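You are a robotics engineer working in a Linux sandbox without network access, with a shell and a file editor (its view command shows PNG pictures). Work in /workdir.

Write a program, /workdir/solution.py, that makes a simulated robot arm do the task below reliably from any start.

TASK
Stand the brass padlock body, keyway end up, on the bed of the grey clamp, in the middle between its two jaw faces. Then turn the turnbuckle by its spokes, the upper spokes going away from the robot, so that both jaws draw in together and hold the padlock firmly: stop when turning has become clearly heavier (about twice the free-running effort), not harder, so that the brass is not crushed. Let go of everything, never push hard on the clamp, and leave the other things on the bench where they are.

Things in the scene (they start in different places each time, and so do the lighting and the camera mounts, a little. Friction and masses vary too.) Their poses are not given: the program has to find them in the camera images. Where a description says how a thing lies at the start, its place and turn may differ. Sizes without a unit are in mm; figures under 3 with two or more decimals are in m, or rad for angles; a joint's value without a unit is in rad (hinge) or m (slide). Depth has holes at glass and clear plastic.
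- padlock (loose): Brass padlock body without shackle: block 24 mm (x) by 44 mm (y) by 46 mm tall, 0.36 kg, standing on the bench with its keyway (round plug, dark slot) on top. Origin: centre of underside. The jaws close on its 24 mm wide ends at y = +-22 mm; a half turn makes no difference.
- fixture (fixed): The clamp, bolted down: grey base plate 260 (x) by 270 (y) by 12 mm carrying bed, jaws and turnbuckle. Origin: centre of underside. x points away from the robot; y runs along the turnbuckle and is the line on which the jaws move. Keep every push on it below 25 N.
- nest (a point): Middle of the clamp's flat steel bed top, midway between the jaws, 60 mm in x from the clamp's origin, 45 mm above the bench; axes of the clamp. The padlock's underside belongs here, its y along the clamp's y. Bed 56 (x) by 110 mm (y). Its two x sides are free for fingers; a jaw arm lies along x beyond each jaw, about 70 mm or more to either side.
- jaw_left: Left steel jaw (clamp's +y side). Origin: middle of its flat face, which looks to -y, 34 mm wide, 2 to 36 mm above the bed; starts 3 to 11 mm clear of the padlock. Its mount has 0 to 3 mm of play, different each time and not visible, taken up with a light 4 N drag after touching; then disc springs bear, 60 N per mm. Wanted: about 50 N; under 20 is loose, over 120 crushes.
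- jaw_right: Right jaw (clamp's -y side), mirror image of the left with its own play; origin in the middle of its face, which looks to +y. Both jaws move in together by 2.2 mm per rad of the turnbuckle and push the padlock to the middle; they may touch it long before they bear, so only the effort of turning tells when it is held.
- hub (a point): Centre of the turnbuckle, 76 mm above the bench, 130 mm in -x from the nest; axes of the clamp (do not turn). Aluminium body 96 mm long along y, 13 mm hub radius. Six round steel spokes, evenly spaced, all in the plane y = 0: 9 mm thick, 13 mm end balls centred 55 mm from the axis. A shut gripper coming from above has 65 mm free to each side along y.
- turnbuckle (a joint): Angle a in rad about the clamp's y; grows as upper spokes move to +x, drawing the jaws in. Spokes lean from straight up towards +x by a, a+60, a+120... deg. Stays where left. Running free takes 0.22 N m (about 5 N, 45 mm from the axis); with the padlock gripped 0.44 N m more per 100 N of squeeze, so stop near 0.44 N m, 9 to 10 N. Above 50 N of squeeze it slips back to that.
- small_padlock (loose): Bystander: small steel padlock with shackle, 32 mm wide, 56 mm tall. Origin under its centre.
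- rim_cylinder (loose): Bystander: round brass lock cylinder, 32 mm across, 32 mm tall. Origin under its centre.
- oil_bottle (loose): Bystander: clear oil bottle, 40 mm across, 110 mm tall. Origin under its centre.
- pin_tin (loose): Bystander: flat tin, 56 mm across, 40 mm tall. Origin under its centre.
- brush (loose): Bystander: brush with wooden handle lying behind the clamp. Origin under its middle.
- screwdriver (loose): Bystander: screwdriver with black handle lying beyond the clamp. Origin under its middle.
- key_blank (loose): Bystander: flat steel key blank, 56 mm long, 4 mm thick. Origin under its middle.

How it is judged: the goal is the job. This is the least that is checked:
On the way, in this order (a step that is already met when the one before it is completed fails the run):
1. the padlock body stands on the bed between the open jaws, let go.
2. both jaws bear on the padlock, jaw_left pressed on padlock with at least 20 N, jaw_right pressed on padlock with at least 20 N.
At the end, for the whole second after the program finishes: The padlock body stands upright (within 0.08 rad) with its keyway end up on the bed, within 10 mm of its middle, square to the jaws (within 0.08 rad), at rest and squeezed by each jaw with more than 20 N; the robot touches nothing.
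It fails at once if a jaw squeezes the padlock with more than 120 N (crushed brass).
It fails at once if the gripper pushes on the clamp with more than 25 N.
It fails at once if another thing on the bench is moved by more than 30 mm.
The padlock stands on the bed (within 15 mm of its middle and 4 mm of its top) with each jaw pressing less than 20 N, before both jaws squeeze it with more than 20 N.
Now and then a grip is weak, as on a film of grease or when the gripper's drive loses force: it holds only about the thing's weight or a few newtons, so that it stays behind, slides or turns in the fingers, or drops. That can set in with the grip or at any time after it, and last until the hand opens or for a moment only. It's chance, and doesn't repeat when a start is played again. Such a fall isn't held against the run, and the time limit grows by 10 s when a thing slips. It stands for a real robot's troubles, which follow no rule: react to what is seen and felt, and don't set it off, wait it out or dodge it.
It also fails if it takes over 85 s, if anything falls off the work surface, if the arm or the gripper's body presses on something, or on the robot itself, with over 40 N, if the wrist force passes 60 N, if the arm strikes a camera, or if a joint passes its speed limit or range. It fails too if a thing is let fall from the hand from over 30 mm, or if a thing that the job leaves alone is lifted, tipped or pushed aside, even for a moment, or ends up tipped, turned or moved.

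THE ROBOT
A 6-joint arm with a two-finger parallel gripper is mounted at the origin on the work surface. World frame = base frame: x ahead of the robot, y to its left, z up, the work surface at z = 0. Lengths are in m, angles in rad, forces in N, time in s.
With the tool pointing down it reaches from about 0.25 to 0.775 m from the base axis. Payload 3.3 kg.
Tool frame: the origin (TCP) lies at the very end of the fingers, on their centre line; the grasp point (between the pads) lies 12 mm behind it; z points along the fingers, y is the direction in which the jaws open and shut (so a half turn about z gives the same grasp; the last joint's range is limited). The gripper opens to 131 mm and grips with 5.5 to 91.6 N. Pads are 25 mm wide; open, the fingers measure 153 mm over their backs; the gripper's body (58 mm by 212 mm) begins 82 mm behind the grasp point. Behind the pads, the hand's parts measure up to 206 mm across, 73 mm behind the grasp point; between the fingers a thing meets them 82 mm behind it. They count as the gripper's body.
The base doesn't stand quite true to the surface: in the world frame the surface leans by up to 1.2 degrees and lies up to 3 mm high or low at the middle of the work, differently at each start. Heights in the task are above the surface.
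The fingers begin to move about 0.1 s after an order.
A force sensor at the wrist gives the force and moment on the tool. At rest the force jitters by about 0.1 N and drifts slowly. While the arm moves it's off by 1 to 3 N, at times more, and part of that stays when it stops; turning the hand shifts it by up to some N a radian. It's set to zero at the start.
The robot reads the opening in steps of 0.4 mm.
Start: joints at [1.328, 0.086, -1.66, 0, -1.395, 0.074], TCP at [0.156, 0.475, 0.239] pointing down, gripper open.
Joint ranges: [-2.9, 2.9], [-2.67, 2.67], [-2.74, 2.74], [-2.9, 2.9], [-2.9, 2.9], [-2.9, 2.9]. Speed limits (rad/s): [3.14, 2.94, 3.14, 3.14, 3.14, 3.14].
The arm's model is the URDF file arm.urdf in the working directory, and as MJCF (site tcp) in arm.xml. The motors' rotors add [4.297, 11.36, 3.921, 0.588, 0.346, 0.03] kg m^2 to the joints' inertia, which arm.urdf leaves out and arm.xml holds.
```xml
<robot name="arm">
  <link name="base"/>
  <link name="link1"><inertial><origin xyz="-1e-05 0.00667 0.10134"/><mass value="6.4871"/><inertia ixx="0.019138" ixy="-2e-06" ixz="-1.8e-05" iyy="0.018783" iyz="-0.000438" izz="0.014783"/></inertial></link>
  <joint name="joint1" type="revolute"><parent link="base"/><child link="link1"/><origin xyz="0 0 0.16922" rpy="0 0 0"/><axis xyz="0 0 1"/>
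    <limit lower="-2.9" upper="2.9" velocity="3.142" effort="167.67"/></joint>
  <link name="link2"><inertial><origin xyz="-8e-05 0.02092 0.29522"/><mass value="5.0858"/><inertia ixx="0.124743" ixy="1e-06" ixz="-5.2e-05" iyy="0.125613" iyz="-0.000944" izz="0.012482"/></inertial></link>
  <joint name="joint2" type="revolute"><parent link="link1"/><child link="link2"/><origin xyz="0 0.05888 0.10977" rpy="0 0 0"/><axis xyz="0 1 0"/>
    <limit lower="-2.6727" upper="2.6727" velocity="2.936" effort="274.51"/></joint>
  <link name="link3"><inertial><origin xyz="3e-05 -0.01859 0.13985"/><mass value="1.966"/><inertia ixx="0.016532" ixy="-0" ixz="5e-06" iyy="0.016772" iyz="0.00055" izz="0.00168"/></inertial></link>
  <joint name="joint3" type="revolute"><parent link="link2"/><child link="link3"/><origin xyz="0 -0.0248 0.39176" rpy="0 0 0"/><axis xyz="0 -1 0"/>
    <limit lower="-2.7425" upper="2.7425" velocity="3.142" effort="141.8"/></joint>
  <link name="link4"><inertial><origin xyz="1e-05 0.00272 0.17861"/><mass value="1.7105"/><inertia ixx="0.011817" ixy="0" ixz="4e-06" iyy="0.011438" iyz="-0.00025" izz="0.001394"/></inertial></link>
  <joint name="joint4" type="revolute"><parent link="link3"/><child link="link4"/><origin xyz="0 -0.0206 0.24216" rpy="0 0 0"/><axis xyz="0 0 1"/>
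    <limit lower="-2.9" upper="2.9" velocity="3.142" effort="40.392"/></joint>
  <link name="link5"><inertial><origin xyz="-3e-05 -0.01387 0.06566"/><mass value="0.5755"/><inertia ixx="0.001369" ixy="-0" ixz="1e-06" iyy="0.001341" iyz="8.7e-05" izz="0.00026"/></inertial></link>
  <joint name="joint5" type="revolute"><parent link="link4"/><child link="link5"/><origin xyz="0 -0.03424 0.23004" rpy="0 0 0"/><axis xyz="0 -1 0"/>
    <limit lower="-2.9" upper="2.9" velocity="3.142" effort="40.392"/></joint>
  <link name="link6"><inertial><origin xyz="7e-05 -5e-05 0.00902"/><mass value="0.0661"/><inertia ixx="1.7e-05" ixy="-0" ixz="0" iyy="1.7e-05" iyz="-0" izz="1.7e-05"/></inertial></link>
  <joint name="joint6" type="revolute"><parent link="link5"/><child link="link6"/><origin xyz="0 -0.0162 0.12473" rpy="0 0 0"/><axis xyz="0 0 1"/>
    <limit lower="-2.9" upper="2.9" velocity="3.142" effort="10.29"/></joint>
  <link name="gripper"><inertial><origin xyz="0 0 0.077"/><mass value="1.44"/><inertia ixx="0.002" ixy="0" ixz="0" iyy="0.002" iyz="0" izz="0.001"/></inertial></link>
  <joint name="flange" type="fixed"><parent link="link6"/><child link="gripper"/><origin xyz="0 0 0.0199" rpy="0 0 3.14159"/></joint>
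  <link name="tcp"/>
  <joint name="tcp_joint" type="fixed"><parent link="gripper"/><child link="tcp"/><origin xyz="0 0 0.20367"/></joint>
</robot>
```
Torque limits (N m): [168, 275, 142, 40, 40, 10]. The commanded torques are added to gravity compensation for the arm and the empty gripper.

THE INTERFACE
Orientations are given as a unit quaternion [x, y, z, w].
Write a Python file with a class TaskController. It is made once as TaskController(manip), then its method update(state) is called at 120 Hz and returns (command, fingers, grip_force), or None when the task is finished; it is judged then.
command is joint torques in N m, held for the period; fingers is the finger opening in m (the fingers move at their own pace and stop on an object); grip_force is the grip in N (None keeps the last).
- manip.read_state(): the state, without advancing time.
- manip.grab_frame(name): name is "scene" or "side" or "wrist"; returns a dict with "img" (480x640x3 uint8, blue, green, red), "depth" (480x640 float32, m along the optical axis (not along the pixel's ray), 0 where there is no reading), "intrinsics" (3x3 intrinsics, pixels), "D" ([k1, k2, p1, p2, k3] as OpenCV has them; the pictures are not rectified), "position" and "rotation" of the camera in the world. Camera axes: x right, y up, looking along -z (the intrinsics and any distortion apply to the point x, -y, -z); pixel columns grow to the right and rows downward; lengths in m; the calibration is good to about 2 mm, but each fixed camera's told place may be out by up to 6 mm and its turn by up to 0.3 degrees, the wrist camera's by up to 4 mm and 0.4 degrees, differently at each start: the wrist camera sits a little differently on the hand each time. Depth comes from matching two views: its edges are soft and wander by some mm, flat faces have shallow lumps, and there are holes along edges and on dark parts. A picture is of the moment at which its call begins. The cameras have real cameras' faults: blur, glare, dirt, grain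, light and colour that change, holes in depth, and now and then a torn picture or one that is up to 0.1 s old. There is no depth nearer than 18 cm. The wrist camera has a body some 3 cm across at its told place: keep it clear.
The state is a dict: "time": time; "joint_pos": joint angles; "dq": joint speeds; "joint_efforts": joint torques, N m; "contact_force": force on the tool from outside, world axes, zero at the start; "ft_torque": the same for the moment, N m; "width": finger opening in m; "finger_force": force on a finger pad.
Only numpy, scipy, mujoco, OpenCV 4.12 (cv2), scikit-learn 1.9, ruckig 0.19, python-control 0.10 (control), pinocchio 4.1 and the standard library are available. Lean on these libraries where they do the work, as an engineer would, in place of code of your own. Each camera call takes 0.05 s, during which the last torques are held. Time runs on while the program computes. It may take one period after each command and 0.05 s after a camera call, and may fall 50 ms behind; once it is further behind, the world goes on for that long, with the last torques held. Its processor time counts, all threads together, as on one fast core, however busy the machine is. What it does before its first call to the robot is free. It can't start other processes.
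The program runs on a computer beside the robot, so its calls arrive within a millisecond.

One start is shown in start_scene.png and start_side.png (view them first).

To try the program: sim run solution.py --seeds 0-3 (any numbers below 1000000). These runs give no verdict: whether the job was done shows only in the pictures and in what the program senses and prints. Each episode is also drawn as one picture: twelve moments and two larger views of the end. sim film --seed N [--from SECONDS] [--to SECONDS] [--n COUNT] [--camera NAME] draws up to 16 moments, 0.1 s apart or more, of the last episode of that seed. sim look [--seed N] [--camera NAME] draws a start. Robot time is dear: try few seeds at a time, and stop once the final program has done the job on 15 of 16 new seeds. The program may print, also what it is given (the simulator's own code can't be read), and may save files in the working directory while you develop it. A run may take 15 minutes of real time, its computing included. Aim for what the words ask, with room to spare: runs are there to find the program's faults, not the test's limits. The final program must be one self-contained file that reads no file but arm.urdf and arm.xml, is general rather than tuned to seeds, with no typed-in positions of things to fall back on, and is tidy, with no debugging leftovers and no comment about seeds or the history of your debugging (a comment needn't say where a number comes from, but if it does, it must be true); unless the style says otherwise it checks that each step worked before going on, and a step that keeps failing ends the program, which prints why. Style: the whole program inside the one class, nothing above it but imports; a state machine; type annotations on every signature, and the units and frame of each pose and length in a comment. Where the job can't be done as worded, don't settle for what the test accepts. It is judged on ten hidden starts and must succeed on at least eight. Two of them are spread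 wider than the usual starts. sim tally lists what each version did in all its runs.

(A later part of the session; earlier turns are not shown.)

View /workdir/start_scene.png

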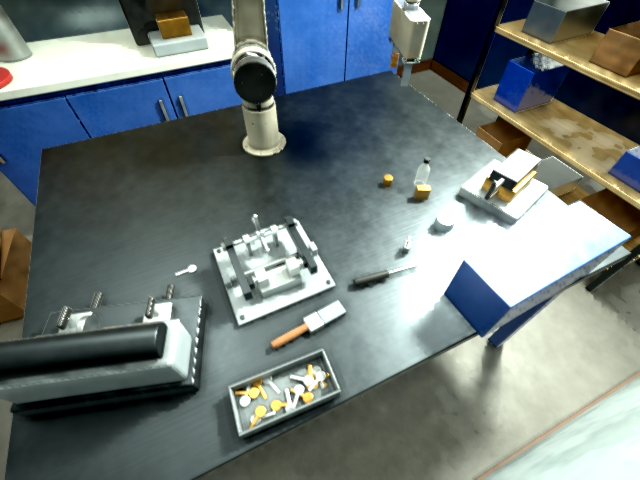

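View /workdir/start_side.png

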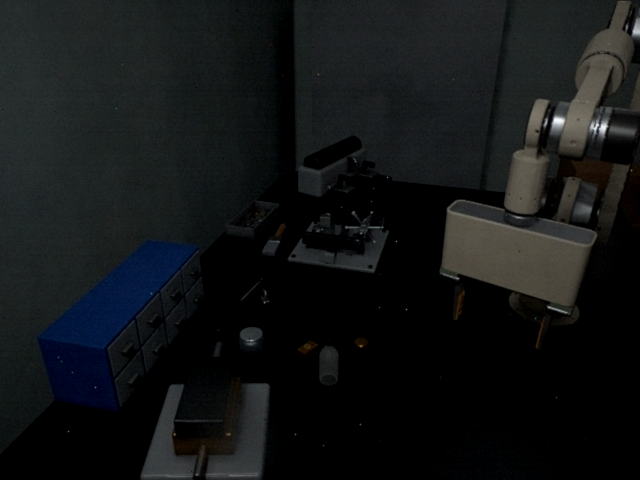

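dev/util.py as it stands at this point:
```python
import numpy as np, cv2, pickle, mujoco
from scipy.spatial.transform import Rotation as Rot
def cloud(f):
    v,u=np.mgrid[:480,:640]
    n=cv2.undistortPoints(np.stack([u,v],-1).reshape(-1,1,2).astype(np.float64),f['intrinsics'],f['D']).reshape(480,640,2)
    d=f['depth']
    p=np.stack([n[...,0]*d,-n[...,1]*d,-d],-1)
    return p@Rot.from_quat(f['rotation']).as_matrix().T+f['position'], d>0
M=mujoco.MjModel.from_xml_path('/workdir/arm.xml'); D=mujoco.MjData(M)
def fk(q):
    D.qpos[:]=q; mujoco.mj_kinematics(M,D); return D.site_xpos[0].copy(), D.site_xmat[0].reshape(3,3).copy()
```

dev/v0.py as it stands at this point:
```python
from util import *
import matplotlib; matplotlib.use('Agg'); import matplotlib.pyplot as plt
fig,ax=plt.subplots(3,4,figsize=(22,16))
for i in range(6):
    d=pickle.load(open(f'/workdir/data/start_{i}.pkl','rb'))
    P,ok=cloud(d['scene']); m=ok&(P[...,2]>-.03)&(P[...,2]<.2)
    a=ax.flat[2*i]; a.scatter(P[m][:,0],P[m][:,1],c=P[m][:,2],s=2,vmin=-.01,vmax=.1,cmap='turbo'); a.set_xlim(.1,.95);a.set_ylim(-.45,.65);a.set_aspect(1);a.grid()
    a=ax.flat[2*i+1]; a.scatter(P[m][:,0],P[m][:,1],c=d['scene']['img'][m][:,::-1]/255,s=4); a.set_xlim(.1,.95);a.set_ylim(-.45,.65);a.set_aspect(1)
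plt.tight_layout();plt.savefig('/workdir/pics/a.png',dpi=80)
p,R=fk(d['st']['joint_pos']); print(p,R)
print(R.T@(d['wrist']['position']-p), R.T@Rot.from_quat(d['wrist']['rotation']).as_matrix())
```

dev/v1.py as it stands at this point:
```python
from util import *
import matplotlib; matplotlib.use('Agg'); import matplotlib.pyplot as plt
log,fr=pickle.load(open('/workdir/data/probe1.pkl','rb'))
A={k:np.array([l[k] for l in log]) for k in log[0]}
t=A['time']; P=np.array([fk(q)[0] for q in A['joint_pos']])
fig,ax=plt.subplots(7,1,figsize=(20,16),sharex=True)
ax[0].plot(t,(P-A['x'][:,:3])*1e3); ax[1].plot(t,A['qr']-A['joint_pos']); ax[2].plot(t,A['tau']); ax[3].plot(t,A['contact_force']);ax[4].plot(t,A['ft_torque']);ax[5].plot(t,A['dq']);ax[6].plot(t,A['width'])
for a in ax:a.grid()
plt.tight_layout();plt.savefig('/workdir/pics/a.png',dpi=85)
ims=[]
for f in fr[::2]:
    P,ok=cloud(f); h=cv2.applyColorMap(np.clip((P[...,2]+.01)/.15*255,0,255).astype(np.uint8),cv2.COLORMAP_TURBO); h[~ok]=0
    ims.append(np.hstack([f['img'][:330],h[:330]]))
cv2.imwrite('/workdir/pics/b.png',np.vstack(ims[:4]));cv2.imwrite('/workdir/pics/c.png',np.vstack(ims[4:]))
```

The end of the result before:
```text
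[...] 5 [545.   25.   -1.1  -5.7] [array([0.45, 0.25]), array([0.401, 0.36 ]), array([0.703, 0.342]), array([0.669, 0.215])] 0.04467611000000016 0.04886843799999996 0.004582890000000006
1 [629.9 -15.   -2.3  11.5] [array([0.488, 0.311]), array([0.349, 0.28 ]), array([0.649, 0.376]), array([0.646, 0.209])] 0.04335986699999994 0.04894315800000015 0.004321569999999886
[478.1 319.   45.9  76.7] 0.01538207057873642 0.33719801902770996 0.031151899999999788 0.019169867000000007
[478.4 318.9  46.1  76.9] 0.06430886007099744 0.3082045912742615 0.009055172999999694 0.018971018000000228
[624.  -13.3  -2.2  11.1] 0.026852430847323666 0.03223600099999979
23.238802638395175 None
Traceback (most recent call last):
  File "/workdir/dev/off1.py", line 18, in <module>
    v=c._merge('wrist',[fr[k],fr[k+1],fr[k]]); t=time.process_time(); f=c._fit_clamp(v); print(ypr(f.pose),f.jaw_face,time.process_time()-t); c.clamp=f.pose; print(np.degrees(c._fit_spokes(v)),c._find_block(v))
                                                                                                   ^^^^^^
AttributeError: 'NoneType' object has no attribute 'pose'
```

```bash
cd /workdir; cat > dev/tail.py <<'E'

import pickle as _pk, os as _os, time as _tm
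_Base=TaskController
class TaskController(_Base):
    def __init__(s,m):
        s.L=[];s.V=[];s.E=[];s.T=[];s.cur=''
        s.tag=f"{int(_tm.time()*1000)%10**8}_{_os.getpid()}"
        print('LOG',s.tag)
        super().__init__(m)
    def _enter(s,n):
        s.cur=n; s.E.append((s.sensed['time'],n)); return super()._enter(n)
    def _merge(s,cam,frames):
        s.V.append(dict(t=s.sensed['time'],state=s.cur,cam=cam,frames=frames,joints=s.joints.copy(),clamp=s.clamp.copy(),bench=s.bench.copy(),err=s.camera_error.copy(),jaw=s.jaw_face))
        return super()._merge(cam,frames)
    def _find_block(s,v):
        b=super()._find_block(v)
        if b is not None and s.cur.startswith('check'):
            print('   block in clamp',np.round(s._local(s.clamp,b.pose[:3,3])*1e3-[60,0,91],1),round(np.degrees(s._yaw(s.clamp,b.pose)%np.pi)-90,1),'key',round(s._keyway_contrast(v,b.pose),2),'err',np.round(s.camera_error*1e3,1),'spoke',s._fit_spokes(v),s.spoke)
        return b
    def _turning_heavy(s):
        r=super()._turning_heavy(); s.T.append((s.sensed['time'],s._spoke_lean(),s.turned-s.spoke,s.torques[-1],*(-s.clamp[:3,:3].T@s._force(1)))); return r
    def save(s): _pk.dump((s.L,s.V,s.E,s.T),open(f'/workdir/data/run_{s.tag}.pkl','wb'))
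    def update(s,st):
        try: r=super().update(st)
        except Exception:
            s.save(); raise
        s.L.append(dict(st,qr=s.joints,tare=s.tare,open=s.opening,tau=np.zeros(6) if r is None else r[0]))
        if r is None or 83.5<st['time']<83.51:
            print('   ',' '.join(f'{n}@{t:.1f}' for t,n in s.E)); s.save()
        return r
E
cat > dev/go.sh <<'E'
#!/bin/bash
cd /workdir; cat solution.py dev/tail.py $2 > dev/logged.py; sim run dev/logged.py --seeds $1 | tee dev/last.txt
awk '/^seed [0-9]+:/{s=$2; sub(":","",s)} /LOG/{print "mv data/run_"$2".pkl data/s"s".pkl"}' dev/last.txt | sh
E
chmod +x dev/go.sh
cat > dev/pl.py <<'E'
from util import *
import sys,matplotlib; matplotlib.use('Agg'); import matplotlib.pyplot as plt
log,V,E,T=pickle.load(open(f'/workdir/data/s{sys.argv[1]}.pkl','rb'))
A={k:np.array([l[k] for l in log]) for k in log[0]}
t=A['time']; P=np.array([fk(q)[0] for q in A['joint_pos']]); Pr=np.array([fk(q)[0] for q in A['qr']])
fig,ax=plt.subplots(6,1,figsize=(20,16))
ax[0].plot(t[1:],(P[1:]-Pr[:-1])*1e3); ax[1].plot(t,P[:,2]);ax[1].plot(t,A['width']); ax[2].plot(t,A['contact_force']);ax[3].plot(t,A['finger_force']);ax[4].plot(t,A['dq'])
for a in ax[:5]:
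    for tt,n in E: a.axvline(tt,c='k',lw=.5)
    if len(sys.argv)>2: a.set_xlim(float(sys.argv[2]),float(sys.argv[3]))
if T: T=np.array(T); ax[5].plot(T[:,1]+T[:,2],T[:,3],'.',ms=3)
for a in ax:a.grid()
plt.tight_layout();plt.savefig('/workdir/pics/a.png',dpi=85)
ims=[np.clip(v['frames'][0]['img'][:320]*1.5,0,255).astype(np.uint8) for v in V if v['cam']=='wrist']
while len(ims)%3: ims.append(ims[0]*0)
cv2.imwrite('/workdir/pics/b.png',np.vstack([np.hstack(ims[i:i+3]) for i in range(0,len(ims),3)]))
E
dev/go.sh 1; cd dev; python pl.py 1
```

View /workdir/pics/a.png

View /workdir/pics/b.png

```text
seed 1: stopped at 45.68 s: the program stopped with an error, or used up its computing time (45.68 s, 0.08 s of it while the program computed)
  peaks (forces smoothed over 0.04 s; joint_speed as a share of its limit): {'wrist_N': 16.66, 'joint_speed': 0.73}
  printed:
    Traceback (most recent call last):
      File "/workdir/dev/logged.py", line 960, in update
        print('   ',' '.join(f'{n}@{t:.1f}' for t,n in s.E)); s.save()
                                                              ~~~~~~^^
      File "/workdir/dev/logged.py", line 953, in save
        def save(s): _pk.dump((s.L,s.V,s.E,s.T),open(f'/workdir/data/run_{s.tag}.pkl','wb'))
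                     ~~~~~~~~^^^^^^^^^^^^^^^^^^^^^^^^^^^^^^^^^^^^^^^^^^^^^^^^^^^^^^^^^^^^^^^
    OSError: [Errno 27] File too large
    LOG 17774694_3844
      4.9 s: clamp found, jaws 54.8 mm apart
       block in clamp [ 0.8 -0.7  0.1] 0.3 key 0.28 err [-2.3  2.5 -0. ] spoke 0.3989886238394245 0.0
     23.4 s: turned 0.35 rad; effort rose from 0.22 to 0.29 N m
       block in clamp [ 0.9 -0.5  0.1] 1.7 key 0.28 err [-2.3  2.5 -0. ] spoke -0.3433989764756802 -1.344745171746445
     24.5 s: turning was heavy before the jaws had closed
       block in clamp [ 0.9 -0.4  0.1] -0.4 key 0.28 err [-2.3  2.5 -0. ] spoke -0.34192121994496366 -1.344745171746445
     31.9 s: turned 1.46 rad; effort rose from 0.27 to 0.31 N m
       block in clamp [ 0.9 -0.4  0.2] 0.0 key 0.28 err [-2.3  2.5 -0. ] spoke -0.321886471651131 -1.329062815849385
     33.0 s: turning was heavy before the jaws had closed
       block in clamp [ 0.9 -0.8  0.1] -0.8 key 0.28 err [-2.3  2.5 -0. ] spoke -0.3258123209583425 -1.329062815849385
     44.6 s: turned 3.58 rad; effort rose from 0.27 to 0.32 N m
       block in clamp [1.  0.6 0.1] 1.1 key 0.28 err [-2.3  2.5 -0. ] spoke -0.34621005744524797 -1.3438239431782204
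     45.7 s: the padlock is held
        survey@0.0 measure_clamp@0.3 find_padlock@4.9 pick@6.3 carry@10.4 set_down@12.4 check_seat@16.9 turn@17.9 turn@20.9 check_hold@23.4 check_seat@24.5 turn@24.9 turn@29.4 check_hold@31.9 check_seat@33.0 turn@33.3 turn@37.9 turn@42.1 check_hold@44.6 done@45.7
seed 1 drawn, picture: /workdir/pics/film_8_1.png
1 run
Traceback (most recent call last):
  File "/workdir/dev/pl.py", line 3, in <module>
    log,V,E,T=pickle.load(open(f'/workdir/data/s{sys.argv[1]}.pkl','rb'))
              ~~~~~~~~~~~^^^^^^^^^^^^^^^^^^^^^^^^^^^^^^^^^^^^^^^^^^^^^^^^
_pickle.UnpicklingError: pickle data was truncated
```

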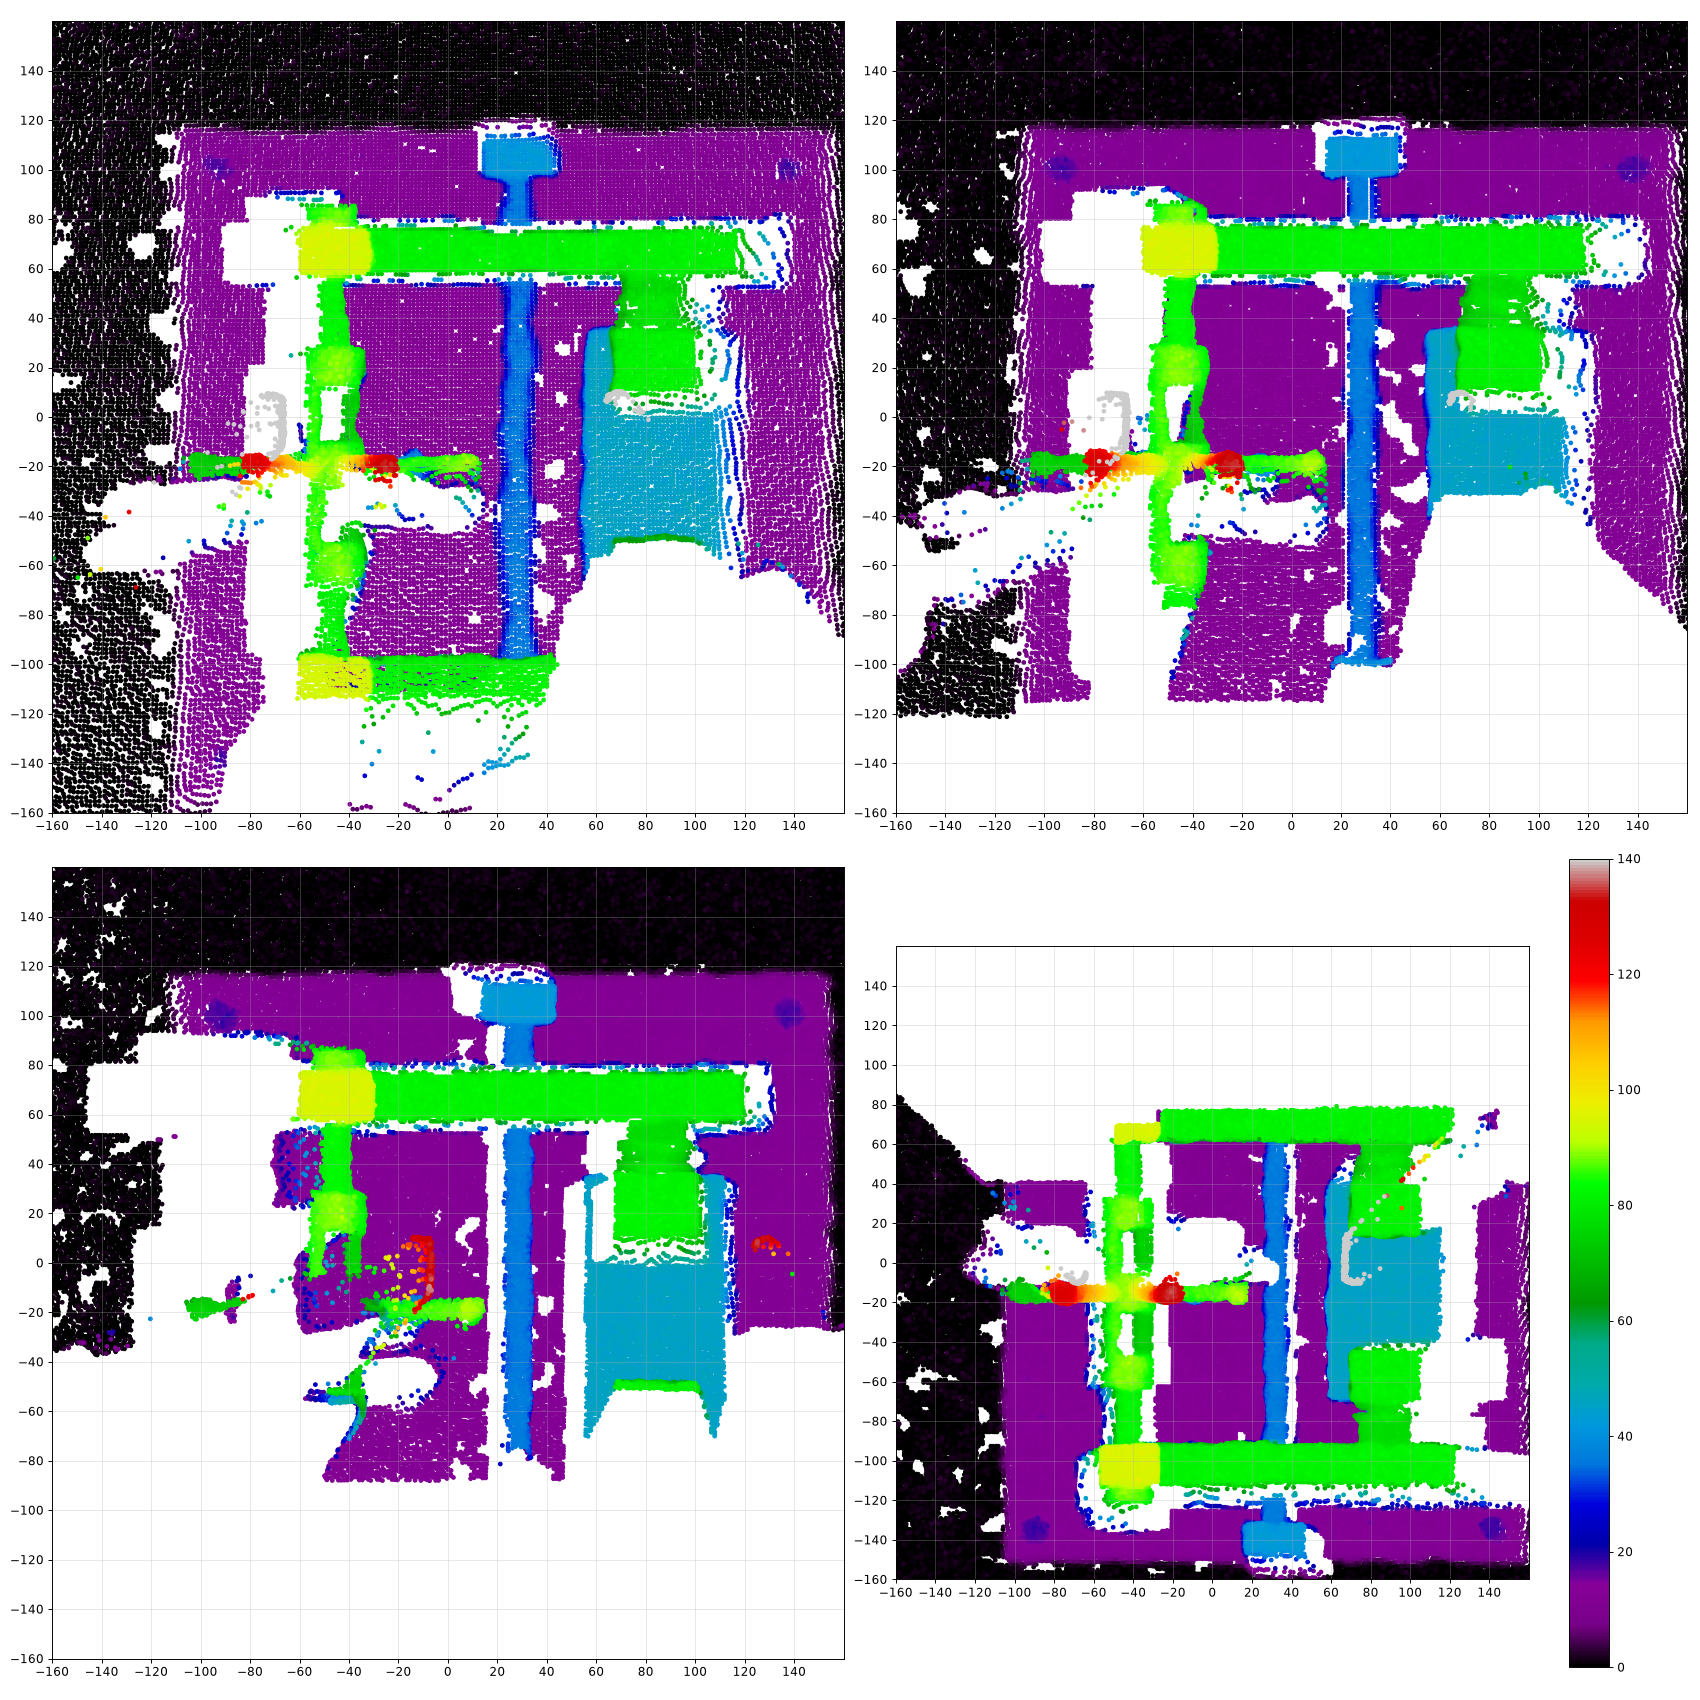

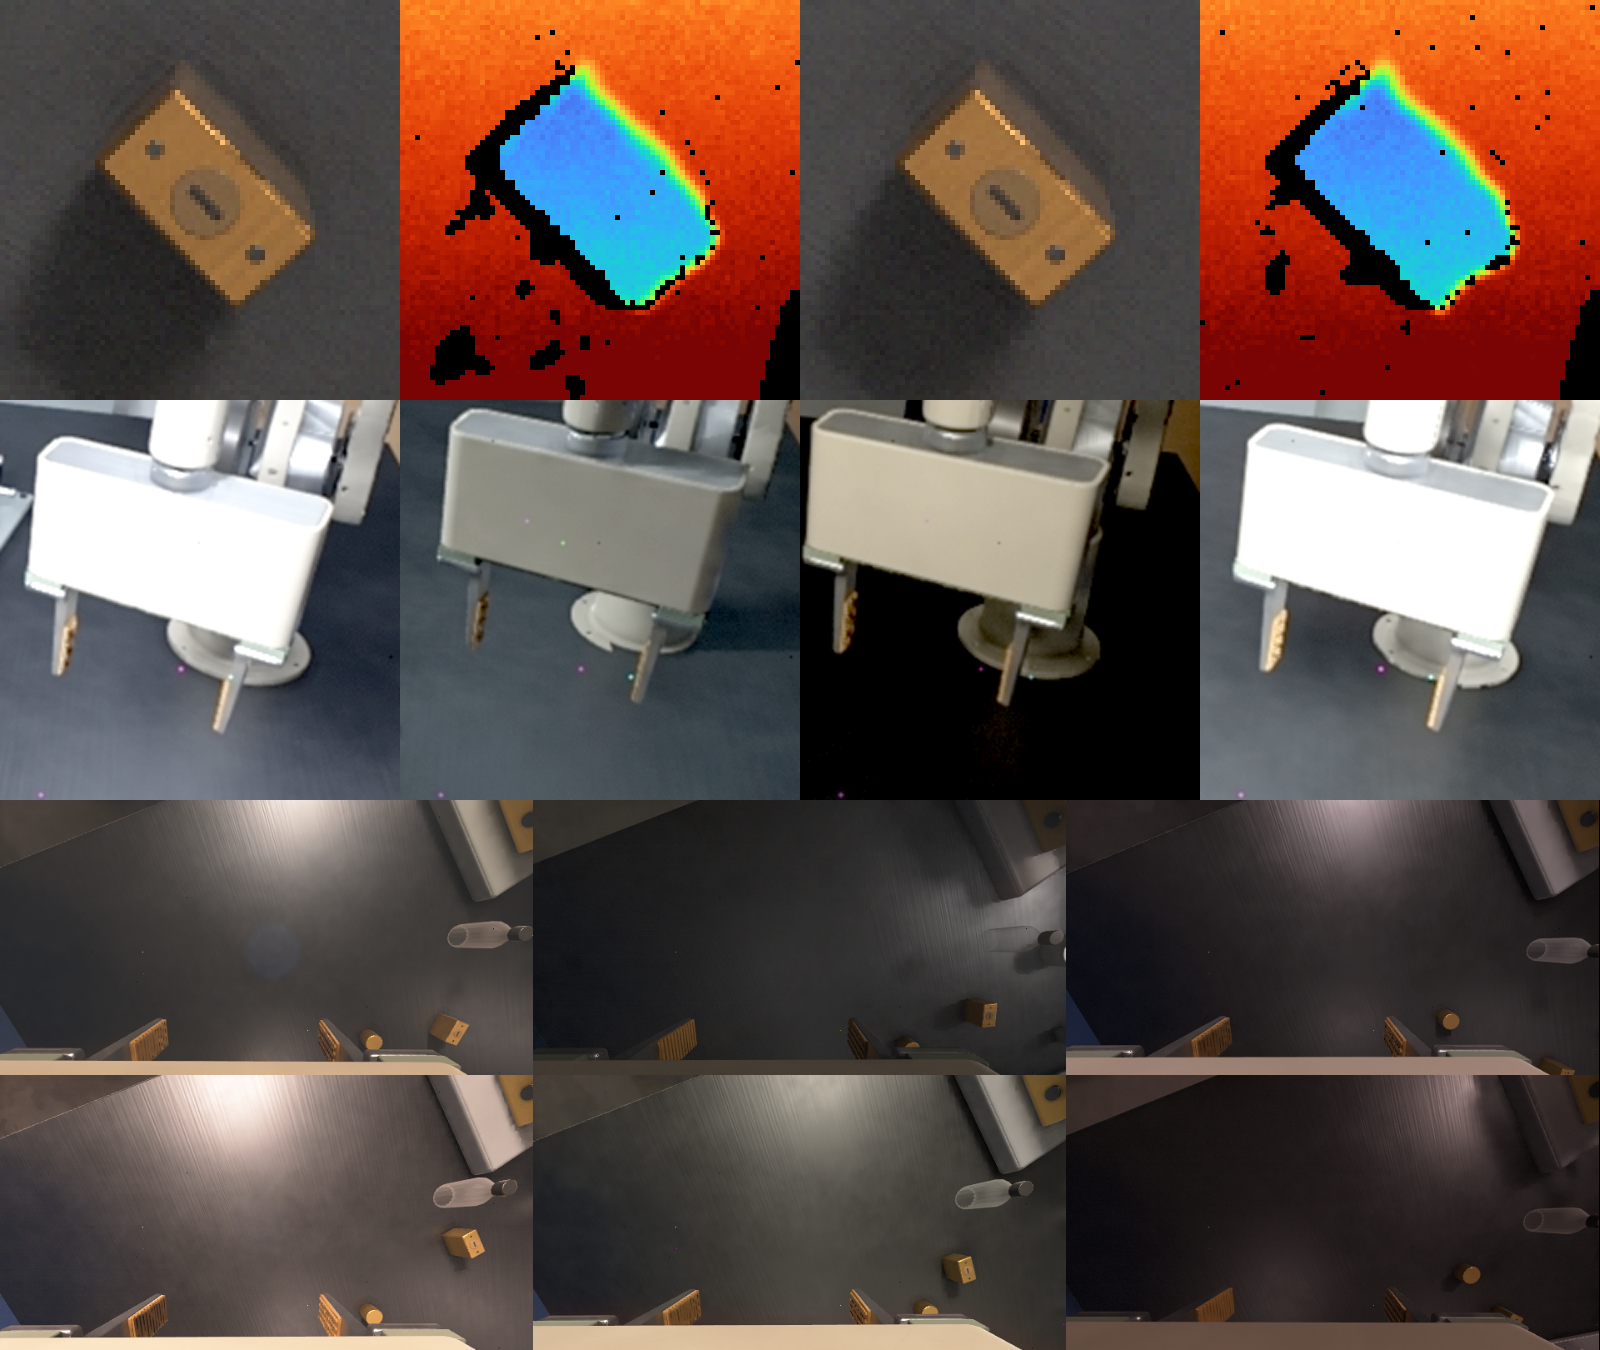

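```bash
cd /workdir; ls -la data/s1.pkl; cat > dev/rec.py <<'E'
import pickle
u=pickle._Unpickler(open('/workdir/data/s1.pkl','rb'))
try: u.load()
except Exception as e: print(type(e))
L=[v for v in u.memo.values() if isinstance(v,dict) and 'qr' in v]
V=[v for v in u.memo.values() if isinstance(v,dict) and 'frames' in v]
print(len(L),len(V))
pickle.dump((L,V,[],[]),open('/workdir/data/s1.pkl','wb'))
E
python dev/rec.py
python - <<'E'
import re
s=open('/workdir/dev/tail.py').read()
s=s.replace("s.V.append(dict(t=s.sensed['time'],state=s.cur,cam=cam,frames=frames,","s.V.append(dict(t=s.sensed['time'],state=s.cur,cam=cam,frames=frames,")
s=s.replace("def save(s): _pk.dump((s.L,s.V,s.E,s.T),open(f'/workdir/data/run_{s.tag}.pkl','wb'))",
"""def save(s):
        _os.makedirs(f'/workdir/data/run_{s.tag}',exist_ok=True)
        _pk.dump((s.L,s.E,s.T),open(f'/workdir/data/run_{s.tag}/log.pkl','wb'))
        for i,v in enumerate(s.V): _pk.dump(v,open(f'/workdir/data/run_{s.tag}/v{i:02d}.pkl','wb'))""")
open('/workdir/dev/tail.py','w').write(s)
s=open('/workdir/dev/go.sh').read()
s=s.replace('''print "mv data/run_"$2".pkl data/s"s".pkl"''','''print "rm -rf data/s"s"; mv data/run_"$2" data/s"s''')
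open('/workdir/dev/go.sh','w').write(s)
open('/workdir/dev/util.py','a').write('''
import glob,os
def load(n):
    if os.path.isdir(f'/workdir/data/s{n}'):
        L,E,T=pickle.load(open(f'/workdir/data/s{n}/log.pkl','rb'))
        return L,[pickle.load(open(f,'rb')) for f in sorted(glob.glob(f'/workdir/data/s{n}/v*.pkl'))],E,T
    return pickle.load(open(f'/workdir/data/s{n}.pkl','rb'))
''')
s=open('/workdir/dev/pl.py').read()
s=s.replace("pickle.load(open(f'/workdir/data/s{sys.argv[1]}.pkl','rb'))","load(sys.argv[1])")
open('/workdir/dev/pl.py','w').write(s)
E
cd dev; python pl.py 1; cp ../pics/a.png ../pics/c.png; python pl.py 1 22 30; df -h /workdir
```

View /workdir/pics/c.png

View /workdir/pics/a.png

View /workdir/pics/b.png

```text
-rw-r--r-- 1 agent agent 67108864 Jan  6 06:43 data/s1.pkl
<class 'EOFError'>
5286 9
Filesystem      Size  Used Avail Use% Mounted on
/dev/vda        252G  2.0G   80G   3% /
```

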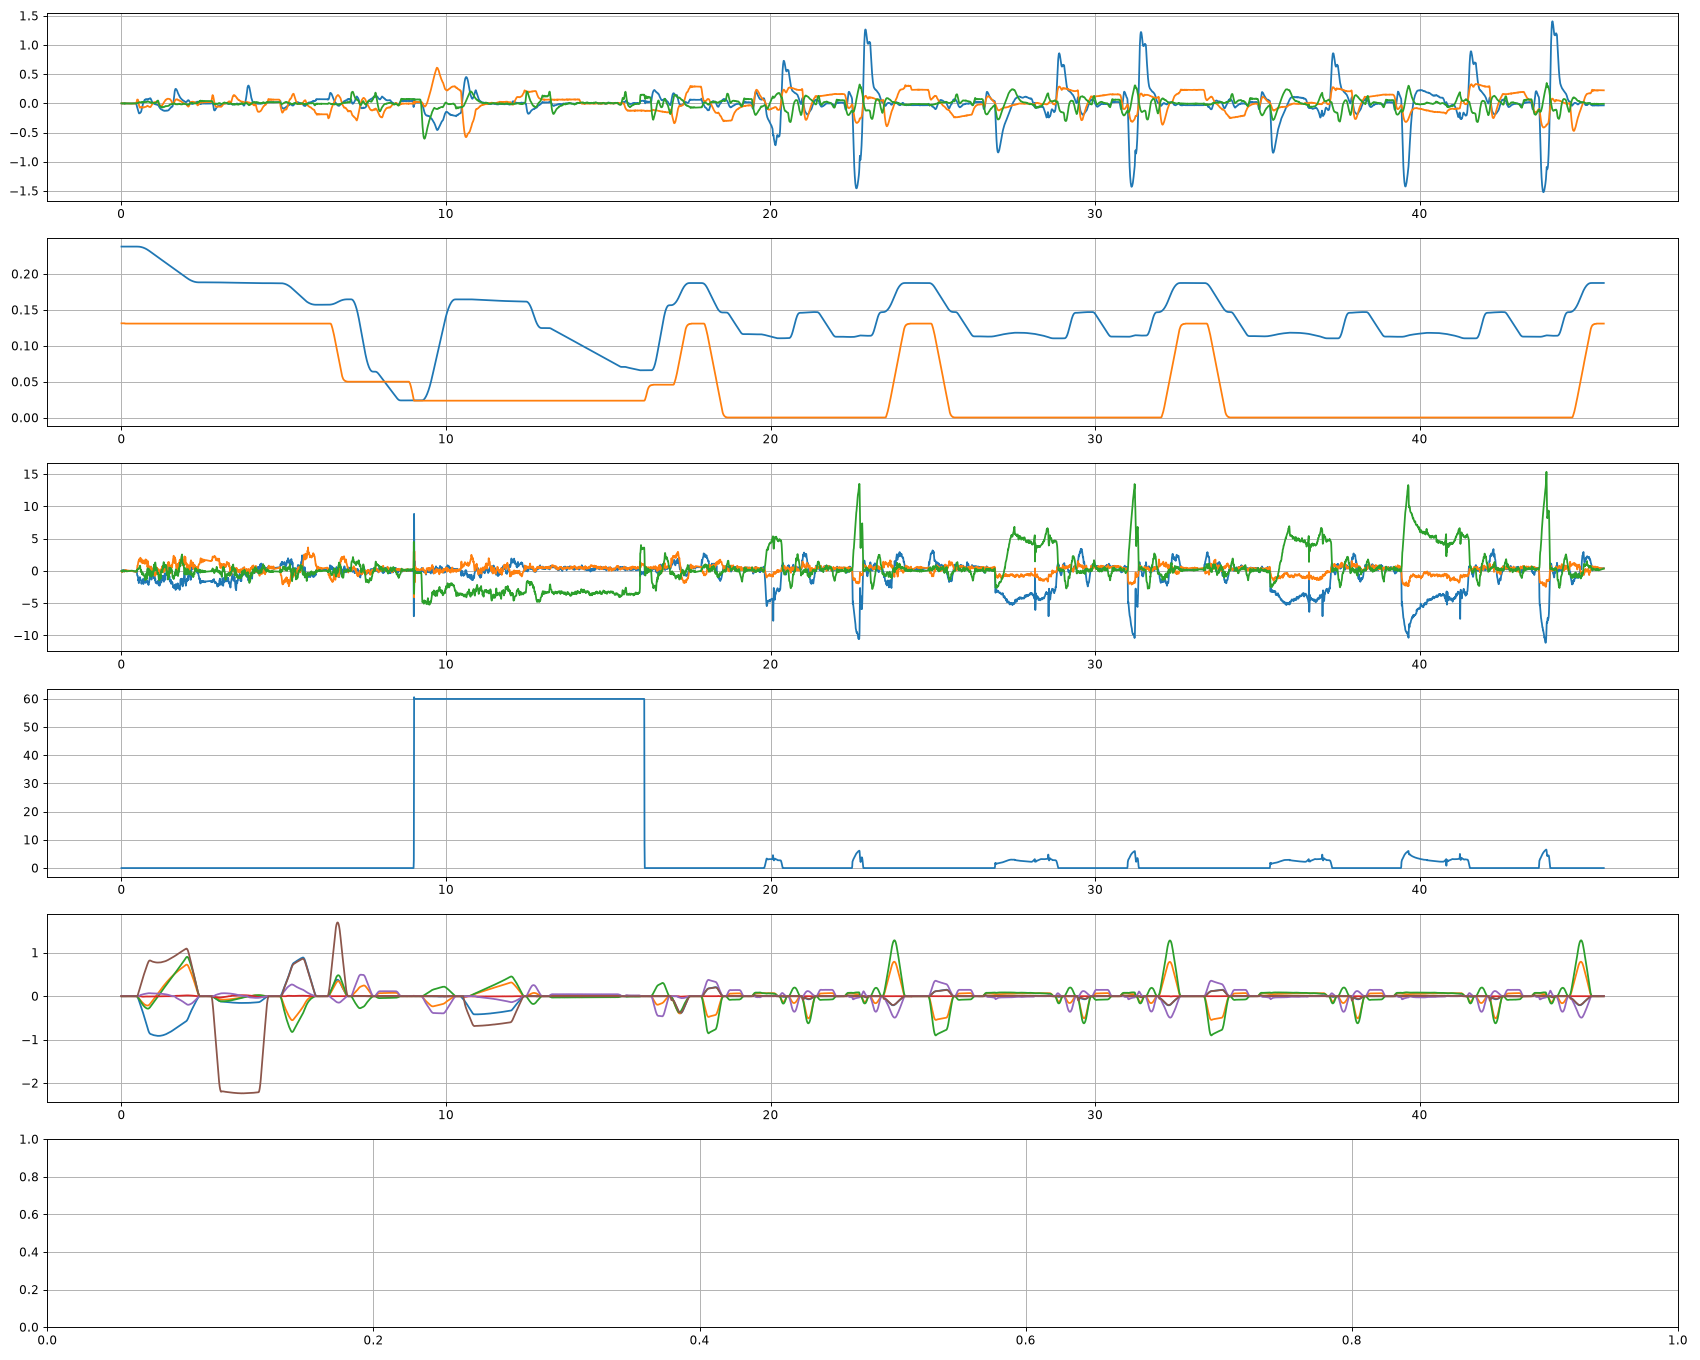

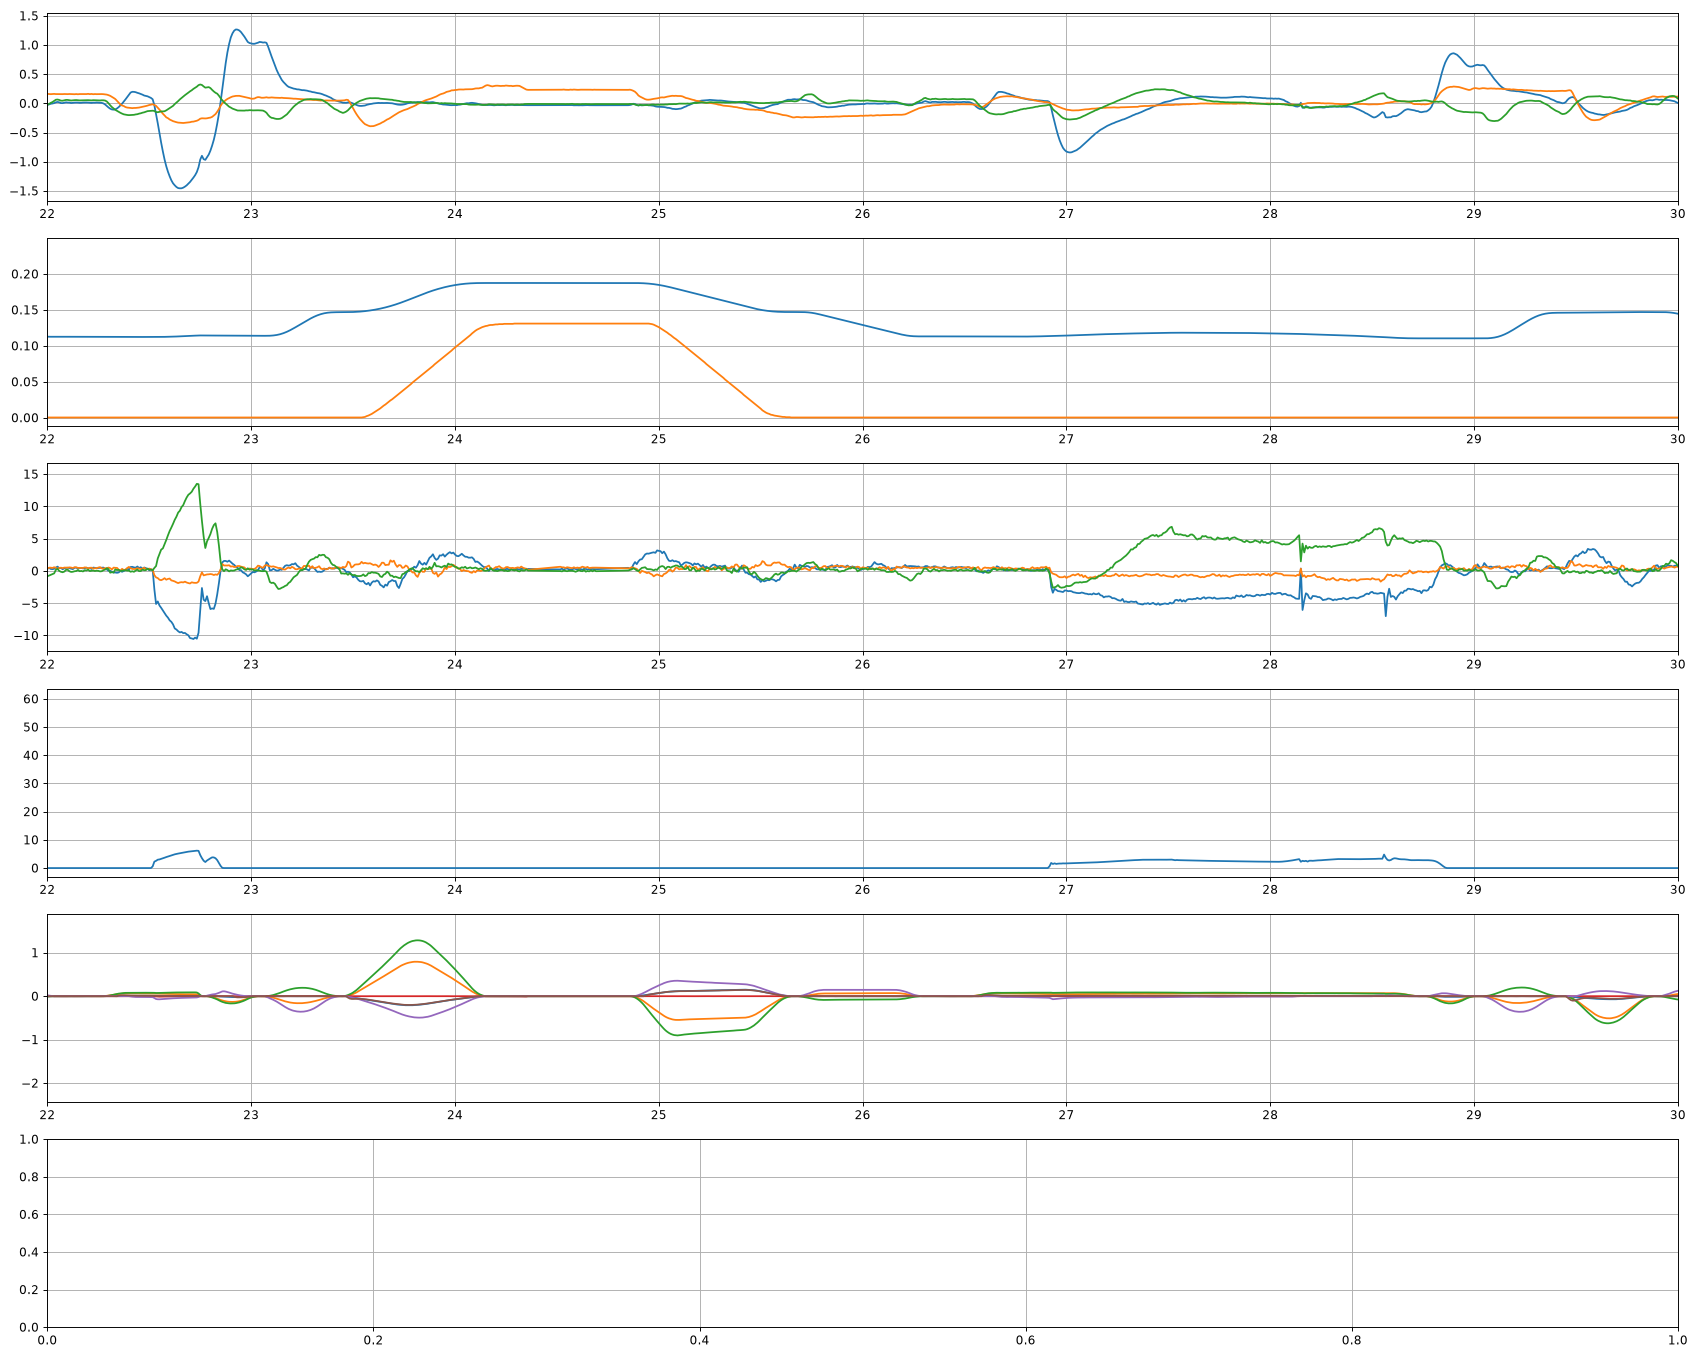

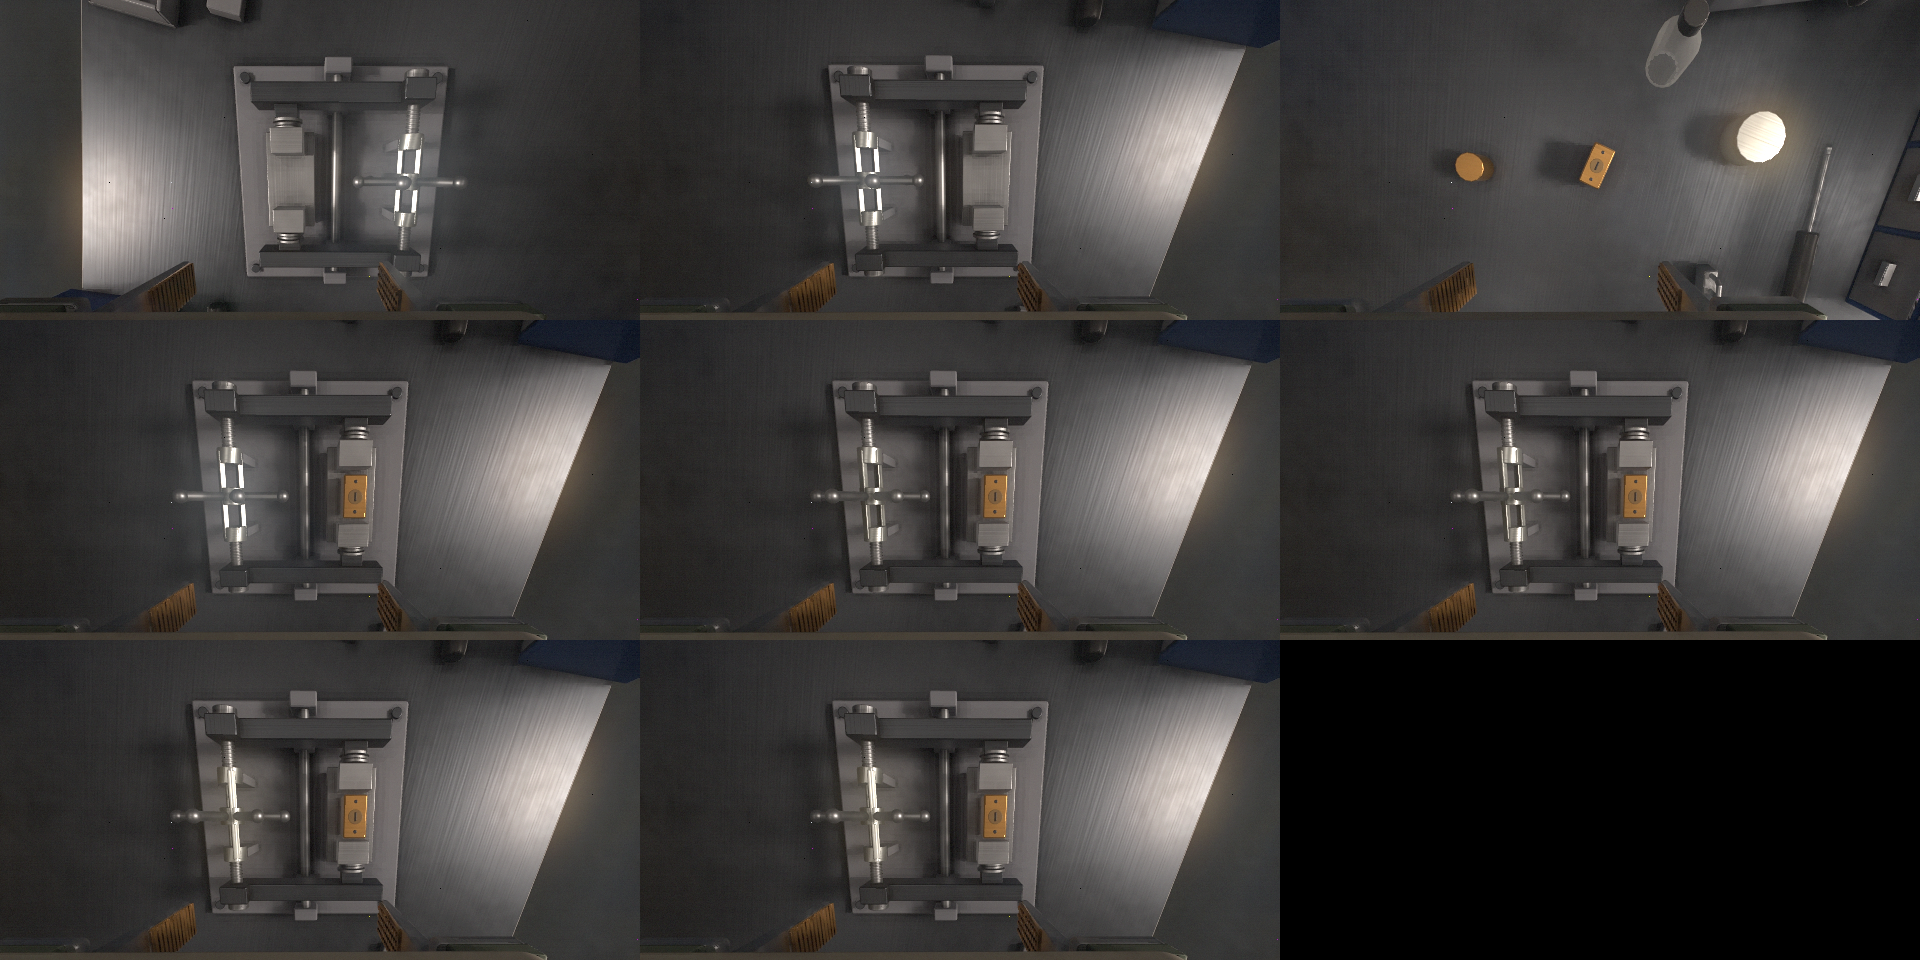

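```bash
cd /workdir/dev; cat > v4.py <<'E'
from util import *
import matplotlib; matplotlib.use('Agg'); import matplotlib.pyplot as plt
log,V,E,T=load(1)
C=V[-1]['clamp']
A={k:np.array([l[k] for l in log]) for k in log[0]}
t=A['time']; P=(np.array([fk(q)[0] for q in A['joint_pos']])-C[:3,3])@C[:3,:3]-[-.07,0,.076]
F=-(A['contact_force']-A['tare'])@C[:3,:3]; Mo=-A['ft_torque']@C[:3,:3]
fig,ax=plt.subplots(5,1,figsize=(18,16),sharex=True)
for a,b in [(19.6,20.3),(26.6,28.8),(35.1,37.3),(39.2,41.4)]:
    m=(t>a)&(t<b); x=P[m,0]+.011; z=P[m,2]; f=F[m]
    lean=np.arcsin((x+.0065)/.055); d=np.degrees(lean)
    ax[0].plot(d,f[:,0]*.055*np.cos(lean)-f[:,2]*x); ax[1].plot(d,f[:,0]*z-f[:,2]*x); ax[2].plot(d,f[:,0]); ax[2].plot(d,f[:,2],':'); ax[3].plot(d,(Mo[m,1]+f[:,2]*.011)/np.maximum(f[:,0],1)); ax[4].plot(d,z*1e3)
ax[0].set_ylim(0,.5);ax[1].set_ylim(0,.5);ax[3].set_ylim(-.3,.05)
for a in ax:a.grid()
plt.tight_layout();plt.savefig('/workdir/pics/a.png',dpi=80)
E
python v4.py
```

View /workdir/pics/a.png

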